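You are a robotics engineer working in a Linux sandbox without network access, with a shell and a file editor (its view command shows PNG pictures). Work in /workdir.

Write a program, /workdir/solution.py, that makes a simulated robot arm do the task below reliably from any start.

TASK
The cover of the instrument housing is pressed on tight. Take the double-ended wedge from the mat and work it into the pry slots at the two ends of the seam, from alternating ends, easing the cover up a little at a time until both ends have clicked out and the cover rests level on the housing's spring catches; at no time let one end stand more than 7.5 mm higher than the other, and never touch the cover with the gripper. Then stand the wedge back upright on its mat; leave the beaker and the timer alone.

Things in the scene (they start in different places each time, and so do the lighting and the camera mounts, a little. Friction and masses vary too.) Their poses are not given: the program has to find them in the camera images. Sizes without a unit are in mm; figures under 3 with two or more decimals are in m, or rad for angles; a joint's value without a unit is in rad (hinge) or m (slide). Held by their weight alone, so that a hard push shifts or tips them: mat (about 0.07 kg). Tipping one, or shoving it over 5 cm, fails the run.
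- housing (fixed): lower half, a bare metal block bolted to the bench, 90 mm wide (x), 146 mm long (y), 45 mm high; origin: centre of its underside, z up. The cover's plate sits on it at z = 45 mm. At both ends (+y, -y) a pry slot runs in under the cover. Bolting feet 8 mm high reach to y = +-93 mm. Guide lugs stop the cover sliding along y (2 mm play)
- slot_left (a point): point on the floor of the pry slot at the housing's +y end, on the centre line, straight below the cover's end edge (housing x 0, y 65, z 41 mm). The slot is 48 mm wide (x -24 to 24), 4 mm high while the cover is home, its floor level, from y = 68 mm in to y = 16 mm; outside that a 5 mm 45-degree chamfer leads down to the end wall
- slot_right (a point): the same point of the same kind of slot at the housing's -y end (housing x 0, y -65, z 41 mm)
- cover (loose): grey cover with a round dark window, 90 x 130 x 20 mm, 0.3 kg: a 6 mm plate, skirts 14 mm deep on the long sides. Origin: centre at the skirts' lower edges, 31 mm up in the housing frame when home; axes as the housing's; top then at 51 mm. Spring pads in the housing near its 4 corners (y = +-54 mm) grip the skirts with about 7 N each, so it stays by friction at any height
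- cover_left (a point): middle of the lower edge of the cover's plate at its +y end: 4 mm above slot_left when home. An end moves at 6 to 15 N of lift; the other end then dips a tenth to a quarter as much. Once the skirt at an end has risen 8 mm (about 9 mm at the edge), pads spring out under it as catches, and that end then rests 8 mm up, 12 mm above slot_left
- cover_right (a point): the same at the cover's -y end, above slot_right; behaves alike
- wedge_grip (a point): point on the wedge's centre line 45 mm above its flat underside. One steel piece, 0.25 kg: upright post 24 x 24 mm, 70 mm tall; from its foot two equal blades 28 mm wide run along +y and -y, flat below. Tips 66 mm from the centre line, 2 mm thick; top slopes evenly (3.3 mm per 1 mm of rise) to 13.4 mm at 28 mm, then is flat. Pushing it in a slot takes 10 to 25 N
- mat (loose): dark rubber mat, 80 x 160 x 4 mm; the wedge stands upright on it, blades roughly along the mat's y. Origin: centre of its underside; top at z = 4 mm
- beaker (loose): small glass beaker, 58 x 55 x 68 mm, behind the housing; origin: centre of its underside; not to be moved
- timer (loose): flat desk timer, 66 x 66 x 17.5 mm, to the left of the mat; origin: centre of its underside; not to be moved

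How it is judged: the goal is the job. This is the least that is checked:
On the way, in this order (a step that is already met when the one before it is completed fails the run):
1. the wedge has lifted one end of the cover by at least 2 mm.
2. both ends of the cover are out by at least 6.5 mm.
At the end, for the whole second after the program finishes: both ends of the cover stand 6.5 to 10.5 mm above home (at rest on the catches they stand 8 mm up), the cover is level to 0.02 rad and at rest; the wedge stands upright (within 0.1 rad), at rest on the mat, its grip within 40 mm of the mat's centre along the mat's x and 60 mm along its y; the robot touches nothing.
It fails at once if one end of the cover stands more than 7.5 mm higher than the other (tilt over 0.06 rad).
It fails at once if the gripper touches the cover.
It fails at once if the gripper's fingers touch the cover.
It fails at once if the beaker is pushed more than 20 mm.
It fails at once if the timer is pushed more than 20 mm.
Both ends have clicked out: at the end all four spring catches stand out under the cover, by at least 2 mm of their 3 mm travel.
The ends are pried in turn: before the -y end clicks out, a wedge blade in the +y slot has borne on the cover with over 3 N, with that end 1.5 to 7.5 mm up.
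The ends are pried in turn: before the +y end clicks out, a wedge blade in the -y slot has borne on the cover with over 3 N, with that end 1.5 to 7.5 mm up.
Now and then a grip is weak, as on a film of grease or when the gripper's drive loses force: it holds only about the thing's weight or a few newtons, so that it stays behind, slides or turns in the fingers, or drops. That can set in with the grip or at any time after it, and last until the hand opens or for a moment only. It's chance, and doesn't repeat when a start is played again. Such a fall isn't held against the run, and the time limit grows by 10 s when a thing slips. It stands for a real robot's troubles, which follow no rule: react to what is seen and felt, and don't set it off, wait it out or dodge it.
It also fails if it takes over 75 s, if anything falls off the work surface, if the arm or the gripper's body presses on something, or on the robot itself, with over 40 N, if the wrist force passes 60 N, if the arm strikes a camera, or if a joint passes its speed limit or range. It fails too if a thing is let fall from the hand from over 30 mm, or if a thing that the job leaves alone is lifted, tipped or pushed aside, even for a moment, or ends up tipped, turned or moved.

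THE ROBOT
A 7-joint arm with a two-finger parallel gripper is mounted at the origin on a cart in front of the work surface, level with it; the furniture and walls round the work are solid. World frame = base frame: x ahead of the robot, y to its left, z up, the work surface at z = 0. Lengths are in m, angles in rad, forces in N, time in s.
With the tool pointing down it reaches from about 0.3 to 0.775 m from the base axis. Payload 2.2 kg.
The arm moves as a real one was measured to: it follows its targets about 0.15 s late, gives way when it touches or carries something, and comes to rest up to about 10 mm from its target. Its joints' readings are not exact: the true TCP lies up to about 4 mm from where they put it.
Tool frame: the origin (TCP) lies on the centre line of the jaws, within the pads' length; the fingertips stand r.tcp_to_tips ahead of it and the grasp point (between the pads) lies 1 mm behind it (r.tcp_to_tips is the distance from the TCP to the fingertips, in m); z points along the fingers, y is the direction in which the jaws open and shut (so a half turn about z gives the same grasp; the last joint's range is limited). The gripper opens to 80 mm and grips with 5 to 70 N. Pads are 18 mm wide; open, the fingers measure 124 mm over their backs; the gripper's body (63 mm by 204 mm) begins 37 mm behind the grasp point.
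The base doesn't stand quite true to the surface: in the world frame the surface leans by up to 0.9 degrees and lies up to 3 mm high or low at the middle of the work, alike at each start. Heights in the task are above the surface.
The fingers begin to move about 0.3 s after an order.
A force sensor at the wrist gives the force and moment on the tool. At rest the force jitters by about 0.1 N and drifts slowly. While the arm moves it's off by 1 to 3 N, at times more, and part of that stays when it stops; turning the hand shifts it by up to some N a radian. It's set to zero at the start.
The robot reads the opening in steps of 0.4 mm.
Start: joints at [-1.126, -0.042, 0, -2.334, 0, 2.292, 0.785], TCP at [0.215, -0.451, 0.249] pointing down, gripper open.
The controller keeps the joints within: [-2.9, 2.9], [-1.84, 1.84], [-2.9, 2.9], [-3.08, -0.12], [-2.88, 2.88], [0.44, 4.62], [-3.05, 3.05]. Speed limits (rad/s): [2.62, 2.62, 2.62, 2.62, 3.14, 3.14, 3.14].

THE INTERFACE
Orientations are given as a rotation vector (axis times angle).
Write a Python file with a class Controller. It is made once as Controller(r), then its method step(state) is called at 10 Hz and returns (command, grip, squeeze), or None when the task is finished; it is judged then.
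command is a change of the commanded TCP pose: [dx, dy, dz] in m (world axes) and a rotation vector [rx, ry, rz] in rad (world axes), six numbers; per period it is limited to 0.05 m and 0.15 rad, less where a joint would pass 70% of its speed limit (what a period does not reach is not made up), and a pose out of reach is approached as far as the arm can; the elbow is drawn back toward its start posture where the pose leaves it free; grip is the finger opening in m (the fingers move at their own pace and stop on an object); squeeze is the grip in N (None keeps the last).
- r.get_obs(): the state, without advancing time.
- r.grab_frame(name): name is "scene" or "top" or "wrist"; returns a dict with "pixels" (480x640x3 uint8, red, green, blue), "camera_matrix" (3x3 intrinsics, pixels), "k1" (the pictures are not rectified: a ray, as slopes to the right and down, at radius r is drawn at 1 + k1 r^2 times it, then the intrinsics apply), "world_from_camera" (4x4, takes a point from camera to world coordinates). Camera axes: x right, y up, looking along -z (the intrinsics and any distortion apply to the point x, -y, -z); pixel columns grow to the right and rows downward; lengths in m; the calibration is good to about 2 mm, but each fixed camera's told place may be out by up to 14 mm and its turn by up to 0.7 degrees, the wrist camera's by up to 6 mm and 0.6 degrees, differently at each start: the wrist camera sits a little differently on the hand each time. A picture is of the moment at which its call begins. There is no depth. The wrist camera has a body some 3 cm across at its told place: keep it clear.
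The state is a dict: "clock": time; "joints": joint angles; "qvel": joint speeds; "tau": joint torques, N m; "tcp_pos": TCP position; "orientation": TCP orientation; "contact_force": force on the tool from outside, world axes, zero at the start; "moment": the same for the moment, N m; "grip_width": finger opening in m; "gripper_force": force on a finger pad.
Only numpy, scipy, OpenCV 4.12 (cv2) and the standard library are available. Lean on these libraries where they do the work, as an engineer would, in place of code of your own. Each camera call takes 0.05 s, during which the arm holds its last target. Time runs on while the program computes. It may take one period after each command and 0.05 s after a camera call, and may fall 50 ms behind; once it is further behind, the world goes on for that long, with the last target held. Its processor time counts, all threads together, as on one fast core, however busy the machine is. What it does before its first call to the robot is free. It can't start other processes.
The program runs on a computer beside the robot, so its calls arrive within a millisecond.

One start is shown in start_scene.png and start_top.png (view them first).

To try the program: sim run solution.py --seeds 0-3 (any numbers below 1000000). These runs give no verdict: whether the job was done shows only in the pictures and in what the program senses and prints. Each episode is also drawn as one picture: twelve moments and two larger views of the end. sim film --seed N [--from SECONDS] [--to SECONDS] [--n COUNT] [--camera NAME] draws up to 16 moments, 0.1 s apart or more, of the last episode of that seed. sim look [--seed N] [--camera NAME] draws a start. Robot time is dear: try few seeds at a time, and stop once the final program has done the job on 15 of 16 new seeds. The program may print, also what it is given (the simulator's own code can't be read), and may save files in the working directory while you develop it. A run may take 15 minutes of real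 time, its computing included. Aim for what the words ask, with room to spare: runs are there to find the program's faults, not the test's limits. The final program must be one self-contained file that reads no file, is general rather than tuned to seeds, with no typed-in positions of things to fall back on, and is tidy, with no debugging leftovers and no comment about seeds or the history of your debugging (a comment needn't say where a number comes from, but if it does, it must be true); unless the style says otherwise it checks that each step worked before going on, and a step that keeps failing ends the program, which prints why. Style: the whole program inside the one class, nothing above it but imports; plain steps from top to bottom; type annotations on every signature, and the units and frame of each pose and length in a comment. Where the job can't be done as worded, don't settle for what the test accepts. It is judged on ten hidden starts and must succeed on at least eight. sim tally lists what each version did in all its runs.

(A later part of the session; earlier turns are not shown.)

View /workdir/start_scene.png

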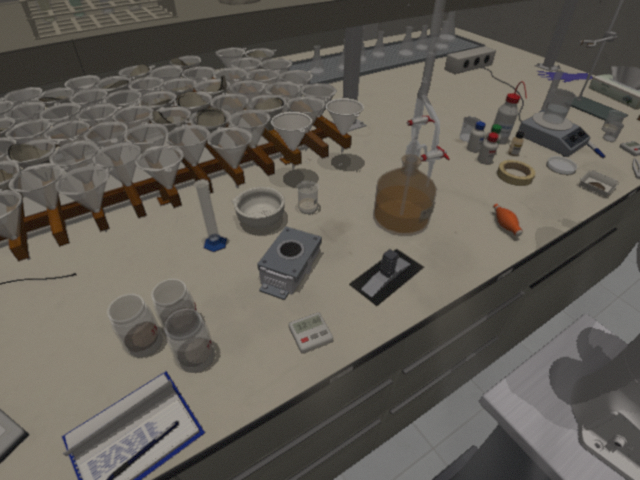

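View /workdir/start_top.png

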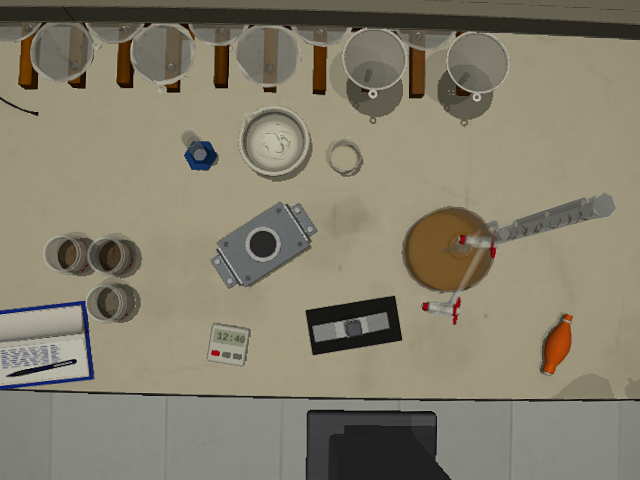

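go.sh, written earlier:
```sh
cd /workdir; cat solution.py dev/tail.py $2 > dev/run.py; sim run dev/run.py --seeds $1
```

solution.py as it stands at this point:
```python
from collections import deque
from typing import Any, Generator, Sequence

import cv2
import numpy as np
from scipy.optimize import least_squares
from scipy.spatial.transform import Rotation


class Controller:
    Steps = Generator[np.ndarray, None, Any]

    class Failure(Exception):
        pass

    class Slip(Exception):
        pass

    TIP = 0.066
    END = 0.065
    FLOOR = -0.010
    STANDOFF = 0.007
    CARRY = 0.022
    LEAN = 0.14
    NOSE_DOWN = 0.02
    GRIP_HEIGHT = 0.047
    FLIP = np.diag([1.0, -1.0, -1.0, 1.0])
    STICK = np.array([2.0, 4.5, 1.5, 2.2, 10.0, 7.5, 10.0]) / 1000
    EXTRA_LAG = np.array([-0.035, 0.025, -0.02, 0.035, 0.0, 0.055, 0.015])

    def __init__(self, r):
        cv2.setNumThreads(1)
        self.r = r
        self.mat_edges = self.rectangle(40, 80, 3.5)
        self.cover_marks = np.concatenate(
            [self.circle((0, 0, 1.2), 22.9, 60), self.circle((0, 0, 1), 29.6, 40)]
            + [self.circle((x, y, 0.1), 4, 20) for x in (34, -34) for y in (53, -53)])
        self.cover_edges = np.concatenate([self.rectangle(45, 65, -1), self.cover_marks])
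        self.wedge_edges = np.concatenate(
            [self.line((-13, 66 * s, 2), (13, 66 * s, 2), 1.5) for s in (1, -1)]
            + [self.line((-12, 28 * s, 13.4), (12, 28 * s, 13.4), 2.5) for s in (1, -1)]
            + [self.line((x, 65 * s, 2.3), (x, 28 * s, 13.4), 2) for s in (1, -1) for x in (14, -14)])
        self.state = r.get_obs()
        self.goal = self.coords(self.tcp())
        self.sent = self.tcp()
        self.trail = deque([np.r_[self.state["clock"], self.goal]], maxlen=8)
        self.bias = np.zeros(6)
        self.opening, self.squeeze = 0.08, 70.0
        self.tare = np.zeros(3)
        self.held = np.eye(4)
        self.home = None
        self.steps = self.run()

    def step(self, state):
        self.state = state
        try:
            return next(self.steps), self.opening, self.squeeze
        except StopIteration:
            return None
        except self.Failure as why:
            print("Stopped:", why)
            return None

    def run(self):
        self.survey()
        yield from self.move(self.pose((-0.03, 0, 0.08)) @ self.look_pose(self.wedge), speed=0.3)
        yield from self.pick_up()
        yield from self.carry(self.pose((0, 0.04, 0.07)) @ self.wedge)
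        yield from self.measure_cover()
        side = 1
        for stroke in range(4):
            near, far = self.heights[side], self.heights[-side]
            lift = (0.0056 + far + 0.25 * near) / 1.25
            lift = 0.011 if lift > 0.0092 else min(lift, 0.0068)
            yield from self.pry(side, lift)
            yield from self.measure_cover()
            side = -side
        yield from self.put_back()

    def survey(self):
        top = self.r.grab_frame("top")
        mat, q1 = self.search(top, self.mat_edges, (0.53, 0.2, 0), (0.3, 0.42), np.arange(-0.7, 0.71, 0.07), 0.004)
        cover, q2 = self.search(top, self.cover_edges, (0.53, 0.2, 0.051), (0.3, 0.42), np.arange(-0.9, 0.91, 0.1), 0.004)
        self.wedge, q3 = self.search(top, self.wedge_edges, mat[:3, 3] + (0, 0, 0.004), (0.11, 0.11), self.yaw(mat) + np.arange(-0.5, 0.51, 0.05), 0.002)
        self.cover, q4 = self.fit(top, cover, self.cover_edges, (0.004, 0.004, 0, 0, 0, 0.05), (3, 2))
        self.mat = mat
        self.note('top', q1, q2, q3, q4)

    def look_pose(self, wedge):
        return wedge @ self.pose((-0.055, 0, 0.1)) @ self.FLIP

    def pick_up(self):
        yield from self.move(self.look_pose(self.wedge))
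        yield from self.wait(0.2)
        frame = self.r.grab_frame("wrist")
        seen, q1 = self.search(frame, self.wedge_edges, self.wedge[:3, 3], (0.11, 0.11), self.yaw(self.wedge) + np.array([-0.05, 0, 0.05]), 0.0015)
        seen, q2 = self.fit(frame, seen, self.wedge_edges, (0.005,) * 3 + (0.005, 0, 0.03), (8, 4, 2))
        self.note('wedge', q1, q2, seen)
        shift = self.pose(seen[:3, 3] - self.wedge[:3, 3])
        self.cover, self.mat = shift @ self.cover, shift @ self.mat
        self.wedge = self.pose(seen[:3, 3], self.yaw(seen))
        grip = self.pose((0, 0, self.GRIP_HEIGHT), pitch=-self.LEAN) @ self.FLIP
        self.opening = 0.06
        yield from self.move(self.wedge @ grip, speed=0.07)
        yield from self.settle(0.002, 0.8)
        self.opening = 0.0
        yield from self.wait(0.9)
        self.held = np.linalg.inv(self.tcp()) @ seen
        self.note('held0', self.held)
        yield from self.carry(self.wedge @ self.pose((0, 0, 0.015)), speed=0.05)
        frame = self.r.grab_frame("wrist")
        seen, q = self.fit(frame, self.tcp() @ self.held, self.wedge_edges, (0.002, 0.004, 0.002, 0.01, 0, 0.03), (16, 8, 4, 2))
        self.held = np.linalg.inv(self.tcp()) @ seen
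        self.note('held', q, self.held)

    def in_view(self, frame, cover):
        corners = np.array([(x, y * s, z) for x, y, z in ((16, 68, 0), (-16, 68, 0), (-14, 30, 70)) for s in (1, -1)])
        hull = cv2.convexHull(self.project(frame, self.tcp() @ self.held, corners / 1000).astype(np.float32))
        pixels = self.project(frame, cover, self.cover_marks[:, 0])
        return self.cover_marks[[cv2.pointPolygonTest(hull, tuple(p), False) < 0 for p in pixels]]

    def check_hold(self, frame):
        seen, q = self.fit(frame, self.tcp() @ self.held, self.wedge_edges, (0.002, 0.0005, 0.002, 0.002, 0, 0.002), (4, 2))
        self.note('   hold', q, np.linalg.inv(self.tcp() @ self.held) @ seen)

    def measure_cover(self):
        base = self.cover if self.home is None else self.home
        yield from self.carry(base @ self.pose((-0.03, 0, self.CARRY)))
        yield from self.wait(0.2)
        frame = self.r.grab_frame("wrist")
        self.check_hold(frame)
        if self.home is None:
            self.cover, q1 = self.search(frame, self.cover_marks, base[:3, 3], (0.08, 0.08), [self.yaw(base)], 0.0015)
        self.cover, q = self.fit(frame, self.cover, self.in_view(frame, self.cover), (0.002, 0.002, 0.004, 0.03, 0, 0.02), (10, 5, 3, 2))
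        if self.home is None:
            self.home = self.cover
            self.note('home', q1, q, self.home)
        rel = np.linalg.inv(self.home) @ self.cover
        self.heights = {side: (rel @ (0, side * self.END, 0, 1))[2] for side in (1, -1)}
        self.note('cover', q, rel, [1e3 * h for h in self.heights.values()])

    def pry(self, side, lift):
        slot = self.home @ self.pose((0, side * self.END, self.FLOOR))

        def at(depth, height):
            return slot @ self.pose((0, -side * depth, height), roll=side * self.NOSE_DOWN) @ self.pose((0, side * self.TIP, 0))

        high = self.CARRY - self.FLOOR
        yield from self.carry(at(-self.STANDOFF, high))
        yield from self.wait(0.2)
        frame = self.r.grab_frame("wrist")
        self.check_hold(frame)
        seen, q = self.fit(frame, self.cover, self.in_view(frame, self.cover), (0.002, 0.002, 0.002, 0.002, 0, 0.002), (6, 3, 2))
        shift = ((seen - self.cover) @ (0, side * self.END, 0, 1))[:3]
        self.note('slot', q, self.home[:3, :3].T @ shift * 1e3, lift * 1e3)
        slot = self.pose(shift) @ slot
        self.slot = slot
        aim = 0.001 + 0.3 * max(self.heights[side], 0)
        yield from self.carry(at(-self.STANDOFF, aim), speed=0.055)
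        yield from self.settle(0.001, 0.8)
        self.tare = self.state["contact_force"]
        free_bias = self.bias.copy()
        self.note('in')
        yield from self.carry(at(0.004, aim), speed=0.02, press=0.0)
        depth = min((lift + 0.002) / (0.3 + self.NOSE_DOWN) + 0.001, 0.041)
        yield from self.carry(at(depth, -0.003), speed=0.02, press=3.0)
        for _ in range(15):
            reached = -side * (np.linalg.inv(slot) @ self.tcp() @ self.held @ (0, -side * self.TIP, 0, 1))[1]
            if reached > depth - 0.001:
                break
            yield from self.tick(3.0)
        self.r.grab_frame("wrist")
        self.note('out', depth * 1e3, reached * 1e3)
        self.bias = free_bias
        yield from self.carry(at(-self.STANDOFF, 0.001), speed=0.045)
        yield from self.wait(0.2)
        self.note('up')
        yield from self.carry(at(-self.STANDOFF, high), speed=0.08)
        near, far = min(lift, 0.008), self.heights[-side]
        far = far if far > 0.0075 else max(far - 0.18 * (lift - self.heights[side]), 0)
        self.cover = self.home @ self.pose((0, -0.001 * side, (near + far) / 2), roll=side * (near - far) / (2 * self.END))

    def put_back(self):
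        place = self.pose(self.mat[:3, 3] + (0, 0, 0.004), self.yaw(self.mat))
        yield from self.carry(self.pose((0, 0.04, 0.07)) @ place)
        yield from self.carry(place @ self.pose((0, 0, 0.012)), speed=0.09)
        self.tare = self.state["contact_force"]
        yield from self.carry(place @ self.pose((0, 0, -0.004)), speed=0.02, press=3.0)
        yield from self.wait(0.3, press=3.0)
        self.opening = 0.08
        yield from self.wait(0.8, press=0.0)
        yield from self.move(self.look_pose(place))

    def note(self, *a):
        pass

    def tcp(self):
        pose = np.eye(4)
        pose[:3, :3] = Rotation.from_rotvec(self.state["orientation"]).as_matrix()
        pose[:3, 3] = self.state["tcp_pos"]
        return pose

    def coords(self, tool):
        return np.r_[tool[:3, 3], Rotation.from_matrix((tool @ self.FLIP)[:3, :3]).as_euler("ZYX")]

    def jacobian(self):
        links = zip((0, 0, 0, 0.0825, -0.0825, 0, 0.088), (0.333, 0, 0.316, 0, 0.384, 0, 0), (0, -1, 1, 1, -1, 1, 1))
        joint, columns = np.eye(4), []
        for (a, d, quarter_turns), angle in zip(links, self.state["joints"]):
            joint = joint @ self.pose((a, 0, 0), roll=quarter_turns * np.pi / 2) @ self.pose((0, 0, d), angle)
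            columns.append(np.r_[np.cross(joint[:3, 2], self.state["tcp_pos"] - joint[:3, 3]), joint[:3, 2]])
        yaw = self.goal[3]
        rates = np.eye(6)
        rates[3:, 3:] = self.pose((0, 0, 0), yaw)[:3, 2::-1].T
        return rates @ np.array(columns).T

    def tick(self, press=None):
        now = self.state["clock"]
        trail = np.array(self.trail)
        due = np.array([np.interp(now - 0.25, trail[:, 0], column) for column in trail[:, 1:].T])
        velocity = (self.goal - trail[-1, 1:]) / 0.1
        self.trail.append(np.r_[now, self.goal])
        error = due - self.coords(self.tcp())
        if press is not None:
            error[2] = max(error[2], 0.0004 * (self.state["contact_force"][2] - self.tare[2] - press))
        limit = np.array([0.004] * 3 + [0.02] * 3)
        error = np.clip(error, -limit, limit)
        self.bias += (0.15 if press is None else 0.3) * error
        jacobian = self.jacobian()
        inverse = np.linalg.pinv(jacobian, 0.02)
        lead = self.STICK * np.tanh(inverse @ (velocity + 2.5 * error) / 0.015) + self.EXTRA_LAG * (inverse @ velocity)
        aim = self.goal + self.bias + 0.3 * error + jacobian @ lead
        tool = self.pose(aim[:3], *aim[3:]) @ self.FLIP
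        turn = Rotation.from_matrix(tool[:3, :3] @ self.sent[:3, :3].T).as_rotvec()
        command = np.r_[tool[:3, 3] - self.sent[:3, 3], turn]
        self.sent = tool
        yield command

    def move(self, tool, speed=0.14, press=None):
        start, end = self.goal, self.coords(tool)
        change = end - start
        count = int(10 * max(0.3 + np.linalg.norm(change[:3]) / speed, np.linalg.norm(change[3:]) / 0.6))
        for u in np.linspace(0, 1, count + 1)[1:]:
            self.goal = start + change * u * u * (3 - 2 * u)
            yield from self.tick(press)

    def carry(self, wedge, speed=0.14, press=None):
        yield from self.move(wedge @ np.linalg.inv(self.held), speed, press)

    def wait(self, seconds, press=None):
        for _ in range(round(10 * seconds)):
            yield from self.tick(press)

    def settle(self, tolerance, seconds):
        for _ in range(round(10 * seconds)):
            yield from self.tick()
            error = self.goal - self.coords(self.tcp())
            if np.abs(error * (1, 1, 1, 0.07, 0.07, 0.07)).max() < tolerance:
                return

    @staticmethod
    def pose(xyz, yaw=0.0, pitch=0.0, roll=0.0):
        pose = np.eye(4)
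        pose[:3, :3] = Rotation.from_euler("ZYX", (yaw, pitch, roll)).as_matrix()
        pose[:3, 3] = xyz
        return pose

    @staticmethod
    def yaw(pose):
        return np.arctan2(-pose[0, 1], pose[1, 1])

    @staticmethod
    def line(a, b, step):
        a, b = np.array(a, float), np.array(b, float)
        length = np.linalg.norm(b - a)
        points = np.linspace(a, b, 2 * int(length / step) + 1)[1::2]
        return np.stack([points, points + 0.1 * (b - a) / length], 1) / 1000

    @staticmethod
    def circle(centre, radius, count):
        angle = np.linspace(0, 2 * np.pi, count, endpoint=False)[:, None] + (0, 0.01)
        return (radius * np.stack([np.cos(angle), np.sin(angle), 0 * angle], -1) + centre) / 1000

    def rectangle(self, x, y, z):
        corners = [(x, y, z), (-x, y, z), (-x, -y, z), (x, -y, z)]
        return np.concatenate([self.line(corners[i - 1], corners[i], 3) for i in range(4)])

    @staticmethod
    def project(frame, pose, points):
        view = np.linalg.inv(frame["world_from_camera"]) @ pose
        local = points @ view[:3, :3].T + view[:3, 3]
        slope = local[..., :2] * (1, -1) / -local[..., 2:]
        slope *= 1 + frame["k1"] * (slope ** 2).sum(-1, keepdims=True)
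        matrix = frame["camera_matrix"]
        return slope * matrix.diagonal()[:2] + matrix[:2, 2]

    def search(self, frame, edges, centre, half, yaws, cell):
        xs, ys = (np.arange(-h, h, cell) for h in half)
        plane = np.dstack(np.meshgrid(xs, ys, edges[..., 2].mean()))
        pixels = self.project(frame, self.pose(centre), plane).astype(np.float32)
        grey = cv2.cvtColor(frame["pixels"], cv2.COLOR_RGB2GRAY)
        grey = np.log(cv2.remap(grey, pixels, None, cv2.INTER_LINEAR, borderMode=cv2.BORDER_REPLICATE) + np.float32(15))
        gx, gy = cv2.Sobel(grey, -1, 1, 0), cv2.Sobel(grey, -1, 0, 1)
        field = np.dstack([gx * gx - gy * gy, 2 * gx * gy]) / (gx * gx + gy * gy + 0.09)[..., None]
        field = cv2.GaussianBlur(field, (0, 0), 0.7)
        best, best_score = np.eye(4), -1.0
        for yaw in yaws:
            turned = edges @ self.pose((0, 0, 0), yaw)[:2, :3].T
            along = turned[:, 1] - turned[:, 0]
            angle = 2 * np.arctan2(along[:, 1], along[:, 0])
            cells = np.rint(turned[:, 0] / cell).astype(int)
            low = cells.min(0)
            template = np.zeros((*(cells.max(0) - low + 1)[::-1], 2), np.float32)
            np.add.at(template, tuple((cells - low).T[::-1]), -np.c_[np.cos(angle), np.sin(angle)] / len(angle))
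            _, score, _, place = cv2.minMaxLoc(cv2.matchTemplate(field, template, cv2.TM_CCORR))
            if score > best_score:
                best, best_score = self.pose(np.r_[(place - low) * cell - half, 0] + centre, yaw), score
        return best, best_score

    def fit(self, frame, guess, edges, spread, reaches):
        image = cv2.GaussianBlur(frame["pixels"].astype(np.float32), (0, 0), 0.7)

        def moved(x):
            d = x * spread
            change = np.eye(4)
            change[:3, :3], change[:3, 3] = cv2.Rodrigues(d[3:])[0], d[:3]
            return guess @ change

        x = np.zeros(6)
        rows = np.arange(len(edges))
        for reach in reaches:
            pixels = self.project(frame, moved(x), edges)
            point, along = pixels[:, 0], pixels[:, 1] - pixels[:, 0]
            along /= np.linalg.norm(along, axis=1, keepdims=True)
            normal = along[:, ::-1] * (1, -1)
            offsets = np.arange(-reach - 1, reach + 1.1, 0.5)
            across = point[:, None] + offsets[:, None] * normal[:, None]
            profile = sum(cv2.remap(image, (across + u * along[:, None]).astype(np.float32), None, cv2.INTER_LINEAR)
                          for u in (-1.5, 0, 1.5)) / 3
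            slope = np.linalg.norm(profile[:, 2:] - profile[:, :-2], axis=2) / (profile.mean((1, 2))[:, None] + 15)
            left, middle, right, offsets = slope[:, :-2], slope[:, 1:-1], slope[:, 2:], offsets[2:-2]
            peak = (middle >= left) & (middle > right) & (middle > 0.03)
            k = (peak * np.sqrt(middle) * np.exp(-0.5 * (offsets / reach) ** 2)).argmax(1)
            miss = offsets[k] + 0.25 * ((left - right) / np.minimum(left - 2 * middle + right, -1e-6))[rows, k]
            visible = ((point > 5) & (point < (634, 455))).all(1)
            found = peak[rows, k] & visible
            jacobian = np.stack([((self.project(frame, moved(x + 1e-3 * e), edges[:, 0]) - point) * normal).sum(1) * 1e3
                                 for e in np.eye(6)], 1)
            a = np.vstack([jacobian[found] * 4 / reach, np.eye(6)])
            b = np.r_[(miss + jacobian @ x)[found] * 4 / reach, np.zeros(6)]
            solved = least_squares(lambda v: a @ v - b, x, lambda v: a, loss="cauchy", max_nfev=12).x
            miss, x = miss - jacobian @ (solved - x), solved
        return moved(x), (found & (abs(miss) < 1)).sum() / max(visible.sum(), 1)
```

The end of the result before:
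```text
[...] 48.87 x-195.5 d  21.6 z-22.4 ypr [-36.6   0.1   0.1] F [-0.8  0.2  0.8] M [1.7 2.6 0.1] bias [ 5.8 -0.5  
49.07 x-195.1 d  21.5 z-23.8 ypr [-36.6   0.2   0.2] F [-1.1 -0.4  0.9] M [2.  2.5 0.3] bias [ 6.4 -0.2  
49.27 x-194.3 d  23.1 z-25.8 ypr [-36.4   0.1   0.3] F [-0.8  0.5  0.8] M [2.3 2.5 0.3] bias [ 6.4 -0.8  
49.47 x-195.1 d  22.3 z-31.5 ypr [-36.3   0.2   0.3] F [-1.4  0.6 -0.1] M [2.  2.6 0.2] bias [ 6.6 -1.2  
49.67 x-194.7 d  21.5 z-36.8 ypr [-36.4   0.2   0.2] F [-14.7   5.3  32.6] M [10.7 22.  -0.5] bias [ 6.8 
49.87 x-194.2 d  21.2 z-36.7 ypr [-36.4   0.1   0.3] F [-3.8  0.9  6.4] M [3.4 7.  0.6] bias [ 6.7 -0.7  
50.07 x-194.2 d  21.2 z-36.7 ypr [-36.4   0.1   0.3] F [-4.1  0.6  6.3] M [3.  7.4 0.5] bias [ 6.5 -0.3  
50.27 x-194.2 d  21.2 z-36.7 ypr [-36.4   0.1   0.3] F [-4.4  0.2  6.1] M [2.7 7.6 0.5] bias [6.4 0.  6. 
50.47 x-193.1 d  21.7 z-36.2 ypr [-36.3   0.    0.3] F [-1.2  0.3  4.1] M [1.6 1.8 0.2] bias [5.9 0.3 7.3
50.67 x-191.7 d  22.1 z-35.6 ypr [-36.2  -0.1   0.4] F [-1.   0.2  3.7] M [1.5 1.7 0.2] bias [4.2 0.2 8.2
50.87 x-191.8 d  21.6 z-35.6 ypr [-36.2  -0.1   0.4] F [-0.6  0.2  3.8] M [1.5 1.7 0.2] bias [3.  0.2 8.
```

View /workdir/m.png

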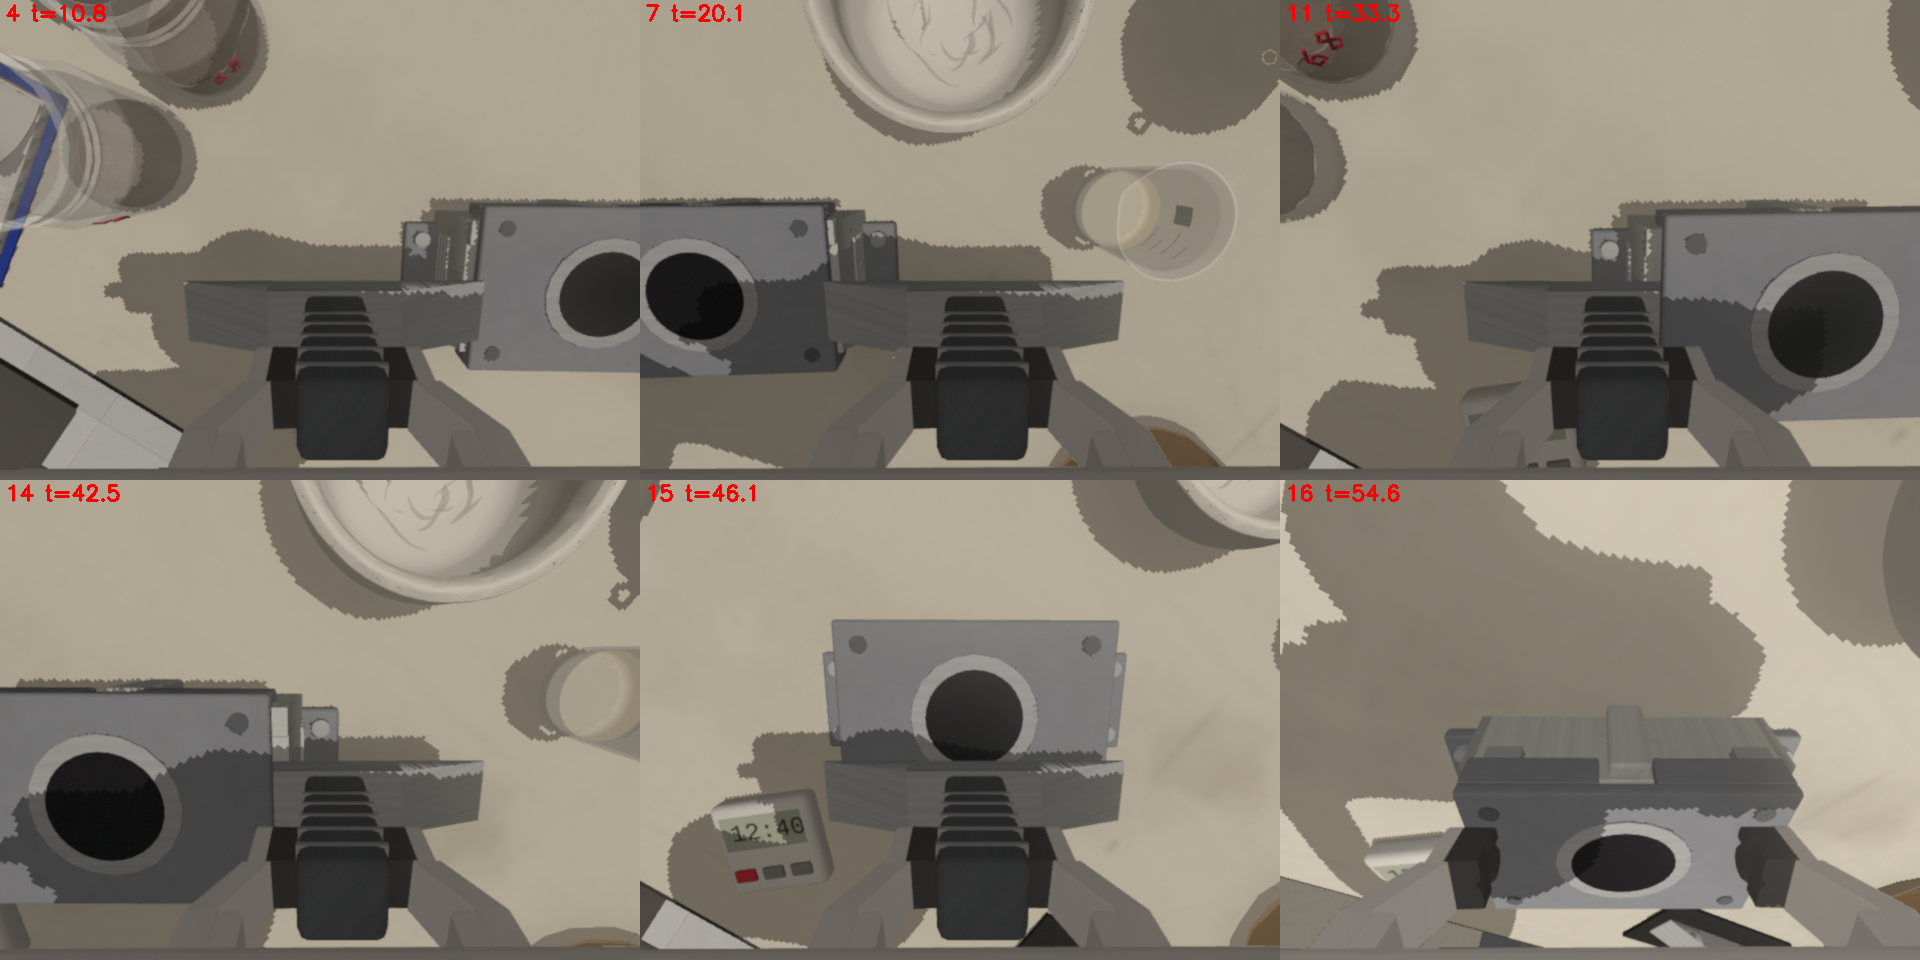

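```bash
cd /workdir; python3 -m dev.t5 3dc5; python3 - <<'E'
from dev.t5 import *
np.set_printoptions(precision=1)
D=load('3dc5')
for l,e,J in D:
    if 19.9<l['clock']<21.9 or 25.7<l['clock']<26.8: print('%.1f'%l['clock'],'dq',np.linalg.pinv(J)@e*1e3,'qd',l['qvel']*1e3)
E
```

```text
flange->tcp [ 0.     -0.      0.2112]
3dc5 rms before/after 0.00836121519504911 0.0033963178623828386
[[  3.5076   4.2859   0.7123   2.6178  14.4214  15.2628  12.6447]
 [ -0.5566   0.8461   1.1048  -0.8168   5.8008   4.6663   3.557 ]
 [110.6261 191.717  134.1653 194.1168 137.783  189.8551 189.4207]
 [ -2.0152   2.8984   3.4794  -0.9302   6.0849  11.475   -1.895 ]
 [ 11.9388  14.0884   9.3933  11.2418  21.1372  12.8309  15.3982]]
K [ -496.2344   345.0137   287.407  -1074.9856   164.3403    87.1459  -527.7071]
flange->tcp [ 0.  -0.   0.2]
19.9 dq [-16.2  23.4  14.8  49.1  13.2 -39.7 -27. ] qd [-83.6 102.2  -1.  177.6   0.4 -88.4 -88.4]
20.0 dq [ -7.1  13.7  13.   35.4  12.9 -32.5 -10.5] qd [-20.   54.6   0.3  81.   -3.5 -39.8 -21.2]
20.1 dq [ -7.    9.7  13.   31.4  13.2 -31.1  -9.9] qd [-1.5  9.   9.3 21.3  1.3 -7.8 -1. ]
20.3 dq [ -8.7  14.5  12.8  29.5  13.  -19.3 -13.1] qd [ 2.4 -1.1  1.4  8.2  0.8 -1.1 -0.6]
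20.4 dq [ -9.7  21.7  13.   28.8  13.5  -6.  -14.6] qd [ 0.3 11.6  2.5 -0.4 -2.2 -3.6  0.9]
20.5 dq [-10.7  29.3  13.9  29.3  14.2   4.  -16.5] qd [-0.9 47.3 -1.6  2.2  0.7 -2.4 -1.8]
20.6 dq [-11.7  33.9  14.7  30.1  14.9  15.5 -18.2] qd [-1.5 86.5  1.2  8.3 -1.6 -1.2  2.3]
20.7 dq [-12.7  34.   15.4  29.5  15.3  27.6 -19.9] qd [  3.2 117.9   0.   31.5   1.8   5.8  -0.6]
20.8 dq [-13.8  30.7  16.3  26.6  15.7  34.7 -21.5] qd [  0.8 121.6  -2.   33.6  -1.3  91.   -1.6]
20.9 dq [-14.8  24.7  17.1  22.7  15.8  32.8 -22.7] qd [ -0.5 104.2   0.9  28.7   0.4 108.3  -0.8]
21.0 dq [-15.3  16.3  17.6  18.8  15.6  25.4 -23.1] qd [-3.8 71.2 -2.4 10.7 -3.8 81.1  1.7]
21.1 dq [-15.3   5.2  18.   16.5  15.7  20.  -23.1] qd [-3.3 15.4 -0.5  2.7  0.8 39.1 -1.4]
21.2 dq [-15.4   4.6  18.7  14.3  15.9  18.8 -23.5] qd [-2.  -3.7  1.3 38.8 -1.1 11.7  0.3]
21.3 dq [-13.5   2.7  18.3   6.7  16.4  21.9 -19.8] qd [-2.9 -4.5  3.2 21.8 -1.4  2.   0.2]
21.4 dq [ -9.7  -3.   16.4  -1.   16.6  24.4 -11.8] qd [ 1.7  3.7 12.5  0.8  0.4 -2.  -2.7]
21.5 dq [-7.1 -6.8 14.3 -7.8 15.4 27.4 -7.2] qd [-1.  -2.4 22.4 -0.4 -1.   7.5 -0.4]
21.6 dq [ -4.3 -11.1  11.3 -15.4  13.1  30.4  -2.8] qd [ 1.  -0.1 21.4  0.7 -1.1  5.3  0.6]
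21.7 dq [ -0.8 -15.9   8.1 -23.4  10.4  33.4   2.3] qd [  1.6  -0.7  15.5 -12.6   1.8  16.1  -1.4]
21.8 dq [  3.1 -20.9   4.9 -29.6   7.8  34.5   7.9] qd [ -0.4   3.   17.8 -29.9  -1.6  32.5   1.3]
21.9 dq [  7.  -24.9   1.7 -32.7   5.2  33.5  13.8] qd [ -1.4  -0.4  18.4 -42.6   2.8  43.5   1.2]
25.7 dq [-14.5   9.3  17.7  32.   16.6 -29.5 -17.2] qd [-33.7  25.6   0.6  31.8   3.6  -1.1 -13.5]
25.8 dq [-12.3   5.2  18.4  29.   16.8 -31.9 -14.9] qd [-3.2  1.7  0.7 35.3 -1.2 -0.8 -2.5]
25.9 dq [-11.7  -2.9  18.1  22.3  16.2 -39.  -14.5] qd [ -1.1   0.1  15.7  36.7  -0.6 -24.5   1.6]
26.0 dq [-11.5 -16.6  16.4  13.8  15.7 -48.4 -12.7] qd [  1.    0.1  12.6  43.4  -2.1 -57.    0.9]
26.1 dq [-11.4 -33.1  14.8   3.4  15.1 -54.8 -11.4] qd [ -2.7 -18.1   0.1  53.3   2.1 -96.2  -0.2]
26.2 dq [-11.1 -45.1  14.1  -5.8  15.  -56.6 -10.9] qd [   0.8 -104.1    1.8   23.8   -0.1 -135.7   -0.3]
26.3 dq [-11.  -43.5  13.7  -9.3  15.3 -50.7 -11.2] qd [  -0.2 -168.4   -2.    -5.8   -2.6 -169.8   -0.3]
26.4 dq [-10.9 -31.1  13.3 -10.6  15.8 -35.3 -11.7] qd [  -0.1 -159.8    0.1    3.2   -1.6 -164.6    2. ]
26.5 dq [ -5.  -22.   11.2 -20.2  16.2  -0.7  -0.6] qd [ -0.8 -77.7   2.  -11.2   1.9 -58.4  -0.7]
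26.6 dq [  2.5 -27.7  10.1 -39.2  13.8  12.6   8.6] qd [  2.4 -14.7  14.3 -51.5   2.5  -2.7   0.2]
26.7 dq [ 12.8 -41.7   7.8 -59.7  10.5  25.7  23.4] qd [   4.3  -16.2   54.3 -117.6   -1.1   -1.6   -0.3]
```

```bash
cd /workdir; python3 - <<'E'
s=open('solution.py').read()
s=s.replace("[2.0, 4.5, 1.5, 2.2, 10.0, 7.5, 10.0]","[3.0, 4.5, 2.0, 5.0, 13.0, 15.0, 12.0]").replace("[-0.035, 0.025, -0.02, 0.035, 0.0, 0.055, 0.015]","[-0.035, 0.025, -0.02, 0.025, 0.0, 0.035, 0.015]")
a=s.index('    def move('); b=s.index('    def wait(')
s=s[:a]+'''    def move(self, tool, speed=0.14, press=None, until=None):
        start, began = self.goal, self.state["clock"] - 0.1
        change = self.coords(tool) - start
        duration = max(0.25 + np.linalg.norm(change[:3]) / speed, np.linalg.norm(change[3:]) / 0.6)
        u = 0.0
        while u < 0.97 and not (until and until()):
            u = (self.state["clock"] - began) / duration
            self.goal = start + change * (u * u * (3 - 2 * u) if u < 0.97 else 1)
            yield from self.tick(press)

    def carry(self, wedge, speed=0.14, press=None, until=None):
        yield from self.move(wedge @ np.linalg.inv(self.held), speed, press, until)

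'''+s[b:]
s=s.replace('''    def wait(self, seconds, press=None):
        for _ in range(round(10 * seconds)):
''','''    def wait(self, seconds, press=None, until=None):
        for _ in range(round(10 * seconds)):
            if until and until():
                return
''')
s=s.replace("velocity = (self.goal - trail[-1, 1:]) / 0.1","velocity = (self.goal - trail[-1, 1:]) / max(now - trail[-1, 0], 0.1)")
s=s.replace("        yield command\n","        yield command\n        if self.holding:\n            self.watch()\n")
s=s.replace("        self.home = None\n","        self.home = None\n        self.holding = False\n        self.watched = 0.0\n",1)
s=s.replace("        self.note('held', q, self.held)\n","        self.note('held', q, self.held)\n        self.holding = True\n")
s=s.replace("        self.check_hold(frame)\n","")
a=s.index('    def check_hold('); b=s.index('    def measure_cover(')
s=s[:a]+'''    def watch(self):
        if self.state["clock"] < self.watched + 0.5:
            return
        self.watched = self.state["clock"]
        frame = self.r.grab_frame("wrist")
        seen, q = self.fit(frame, self.tcp() @ self.held, self.wedge_edges, (0.002, 0.0005, 0.002, 0.002, 0, 0.002), (4, 2))
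        d = np.linalg.inv(self.tcp() @ self.held) @ seen
        self.state = self.r.get_obs()
        if q < 0.5 or np.linalg.norm(d[:3, 3]) > 0.001 or self.state["gripper_force"] < 60:
            self.note('   hold', q, d, self.state["gripper_force"], self.state["grip_width"] * 1e3)
            if self.state["grip_width"] < 0.01:
                self.r.grab_frame("top"); self.r.grab_frame("scene")
                raise self.Failure("dropped")

'''+s[b:]
a=s.index('        aim = 0.001 + 0.3'); b=s.index("        self.bias = free_bias")
s=s[:a]+'''        aim = 0.4 * max(self.heights[side], 0) - 0.0003

        def reached():
            return -side * (np.linalg.inv(slot) @ self.tcp() @ self.held @ (0, -side * self.TIP, 0, 1))[1]

        yield from self.carry(at(-self.STANDOFF, aim), speed=0.05)
        yield from self.settle(0.001, 0.8)
        self.tare = self.state["contact_force"]
        free_bias = self.bias.copy()
        self.note('in')
        yield from self.carry(at(0.004, aim), speed=0.02, press=0.0)
        depth = min((lift + 0.002) / (0.3 + self.NOSE_DOWN) + 0.001, 0.041)
        yield from self.carry(at(depth, -0.003), speed=0.02, press=3.0, until=lambda: reached() > depth - 0.001)
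        yield from self.wait(2.0, press=3.0, until=lambda: reached() > depth - 0.001)
        self.note('out', depth * 1e3, reached() * 1e3)
'''+s[b:]
s=s.replace('''        yield from self.carry(place @ self.pose((0, 0, 0.012)), speed=0.09)
        self.tare = self.state["contact_force"]
        yield from self.carry(place @ self.pose((0, 0, -0.004)), speed=0.02, press=3.0)
        yield from self.wait(0.3, press=3.0)
''','''        yield from self.carry(place @ self.pose((0, 0, 0.008)), speed=0.08)
        yield from self.wait(0.2)
        self.tare = self.state["contact_force"]
        landed = lambda: self.state["contact_force"][2] - self.tare[2] > 3.5
        yield from self.carry(place @ self.pose((0, 0, -0.008)), speed=0.01, until=landed)
        self.note('landed', np.linalg.inv(place) @ self.tcp() @ self.held)
        self.holding = False
''').replace("self.wait(0.8, press=0.0)","self.wait(0.8, press=2.0)")
s=s.replace("        self.note('up')\n","")
open('solution.py','w').write(s)
E
bash dev/go.sh 20-23
```

```text
seed 20: ran (9.15 s, 0.45 s of it while the program computed)
  peaks (forces smoothed over 0.04 s; joint_speed as a share of its limit): {'wrist_N': 4.29, 'joint_speed': 0.36}
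  printed:
    0.0 f0 top 0.74 0.54 0.73 1.0
    3.1 f1 wedge 0.45 0.68 [440.02  88.35  11.88   1.9   -0.02   2.08]
    6.2 f1 held0 [  -4.09  -58.22   46.     -0.4    -7.8  -177.89]
    7.5 f2 held 0.25 [ -14.31  -65.91   60.74    3.02   -7.89 -178.98]
    7.8 f3    hold 0.26 [-0.38  1.11 -0.58  0.05 -0.    0.02] 0.0 0.38
    Stopped: dropped
    saved 7749 7.7
seed 21: ran (9.38 s, 0.48 s of it while the program computed)
  peaks (forces smoothed over 0.04 s; joint_speed as a share of its limit): {'wrist_N': 4.35, 'joint_speed': 0.34}
  printed:
    0.0 f0 top 0.77 0.55 0.8 0.82
    3.3 f1 wedge 0.59 0.74 [456.71 108.54   7.98  12.96   0.    -1.15]
    6.3 f1 held0 [  6.62 -56.96  48.23  -0.81  -7.9  178.87]
    7.8 f2 held 0.37 [  8.9  -52.84  37.89  -1.11  -7.93 168.55]
    8.0 f3    hold 0.35 [ 1.05 -0.25  1.87 -0.48 -0.   -0.13] 0.0 0.38
    Stopped: dropped
    saved 194f 7.9
seed 22: ran (9.12 s, 0.42 s of it while the program computed)
  peaks (forces smoothed over 0.04 s; joint_speed as a share of its limit): {'wrist_N': 20.83, 'joint_speed': 0.37}
  printed:
    0.0 f0 top 0.81 0.52 0.77 0.85
    3.3 f1 wedge 0.52 0.83 [428.77 103.33   6.06  -4.78  -0.    -1.48]
    6.3 f1 held0 [ -8.29 -45.56  37.77  -0.04  -7.21 178.43]
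    7.5 f2 held 0.32 [ -18.53  -44.78   46.15    1.57   -7.2  -179.12]
    7.7 f3    hold 0.28 [-1.26  0.73 -1.48 -0.02 -0.   -0.35] 0.0 0.38
    Stopped: dropped
    saved b74e 7.7
seed 23: ran (9.13 s, 0.43 s of it while the program computed)
  peaks (forces smoothed over 0.04 s; joint_speed as a share of its limit): {'wrist_N': 11.7, 'joint_speed': 0.36}
  printed:
    0.0 f0 top 0.8 0.5 0.72 0.9
    3.3 f1 wedge 0.51 0.71 [437.85 100.64  12.38  -8.95  -0.02  -1.93]
    6.2 f1 held0 [-13.26 -48.99  43.71  -0.19  -7.81 178.19]
    7.5 f2 held 0.4 [-12.47 -48.67  39.38   1.69  -7.7  175.41]
    7.7 f3    hold 0.3 [-0.8  -0.51 -0.58 -0.04 -0.   -0.08] 0.0 0.38
    Stopped: dropped
    saved 3764 7.7
seed 20 drawn, picture: /workdir/pics/film_8_20.png
seed 21 drawn, picture: /workdir/pics/film_8_21.png
seed 22 drawn, picture: /workdir/pics/film_8_22.png
seed 23 drawn, picture: /workdir/pics/film_8_23.png
4 run
```

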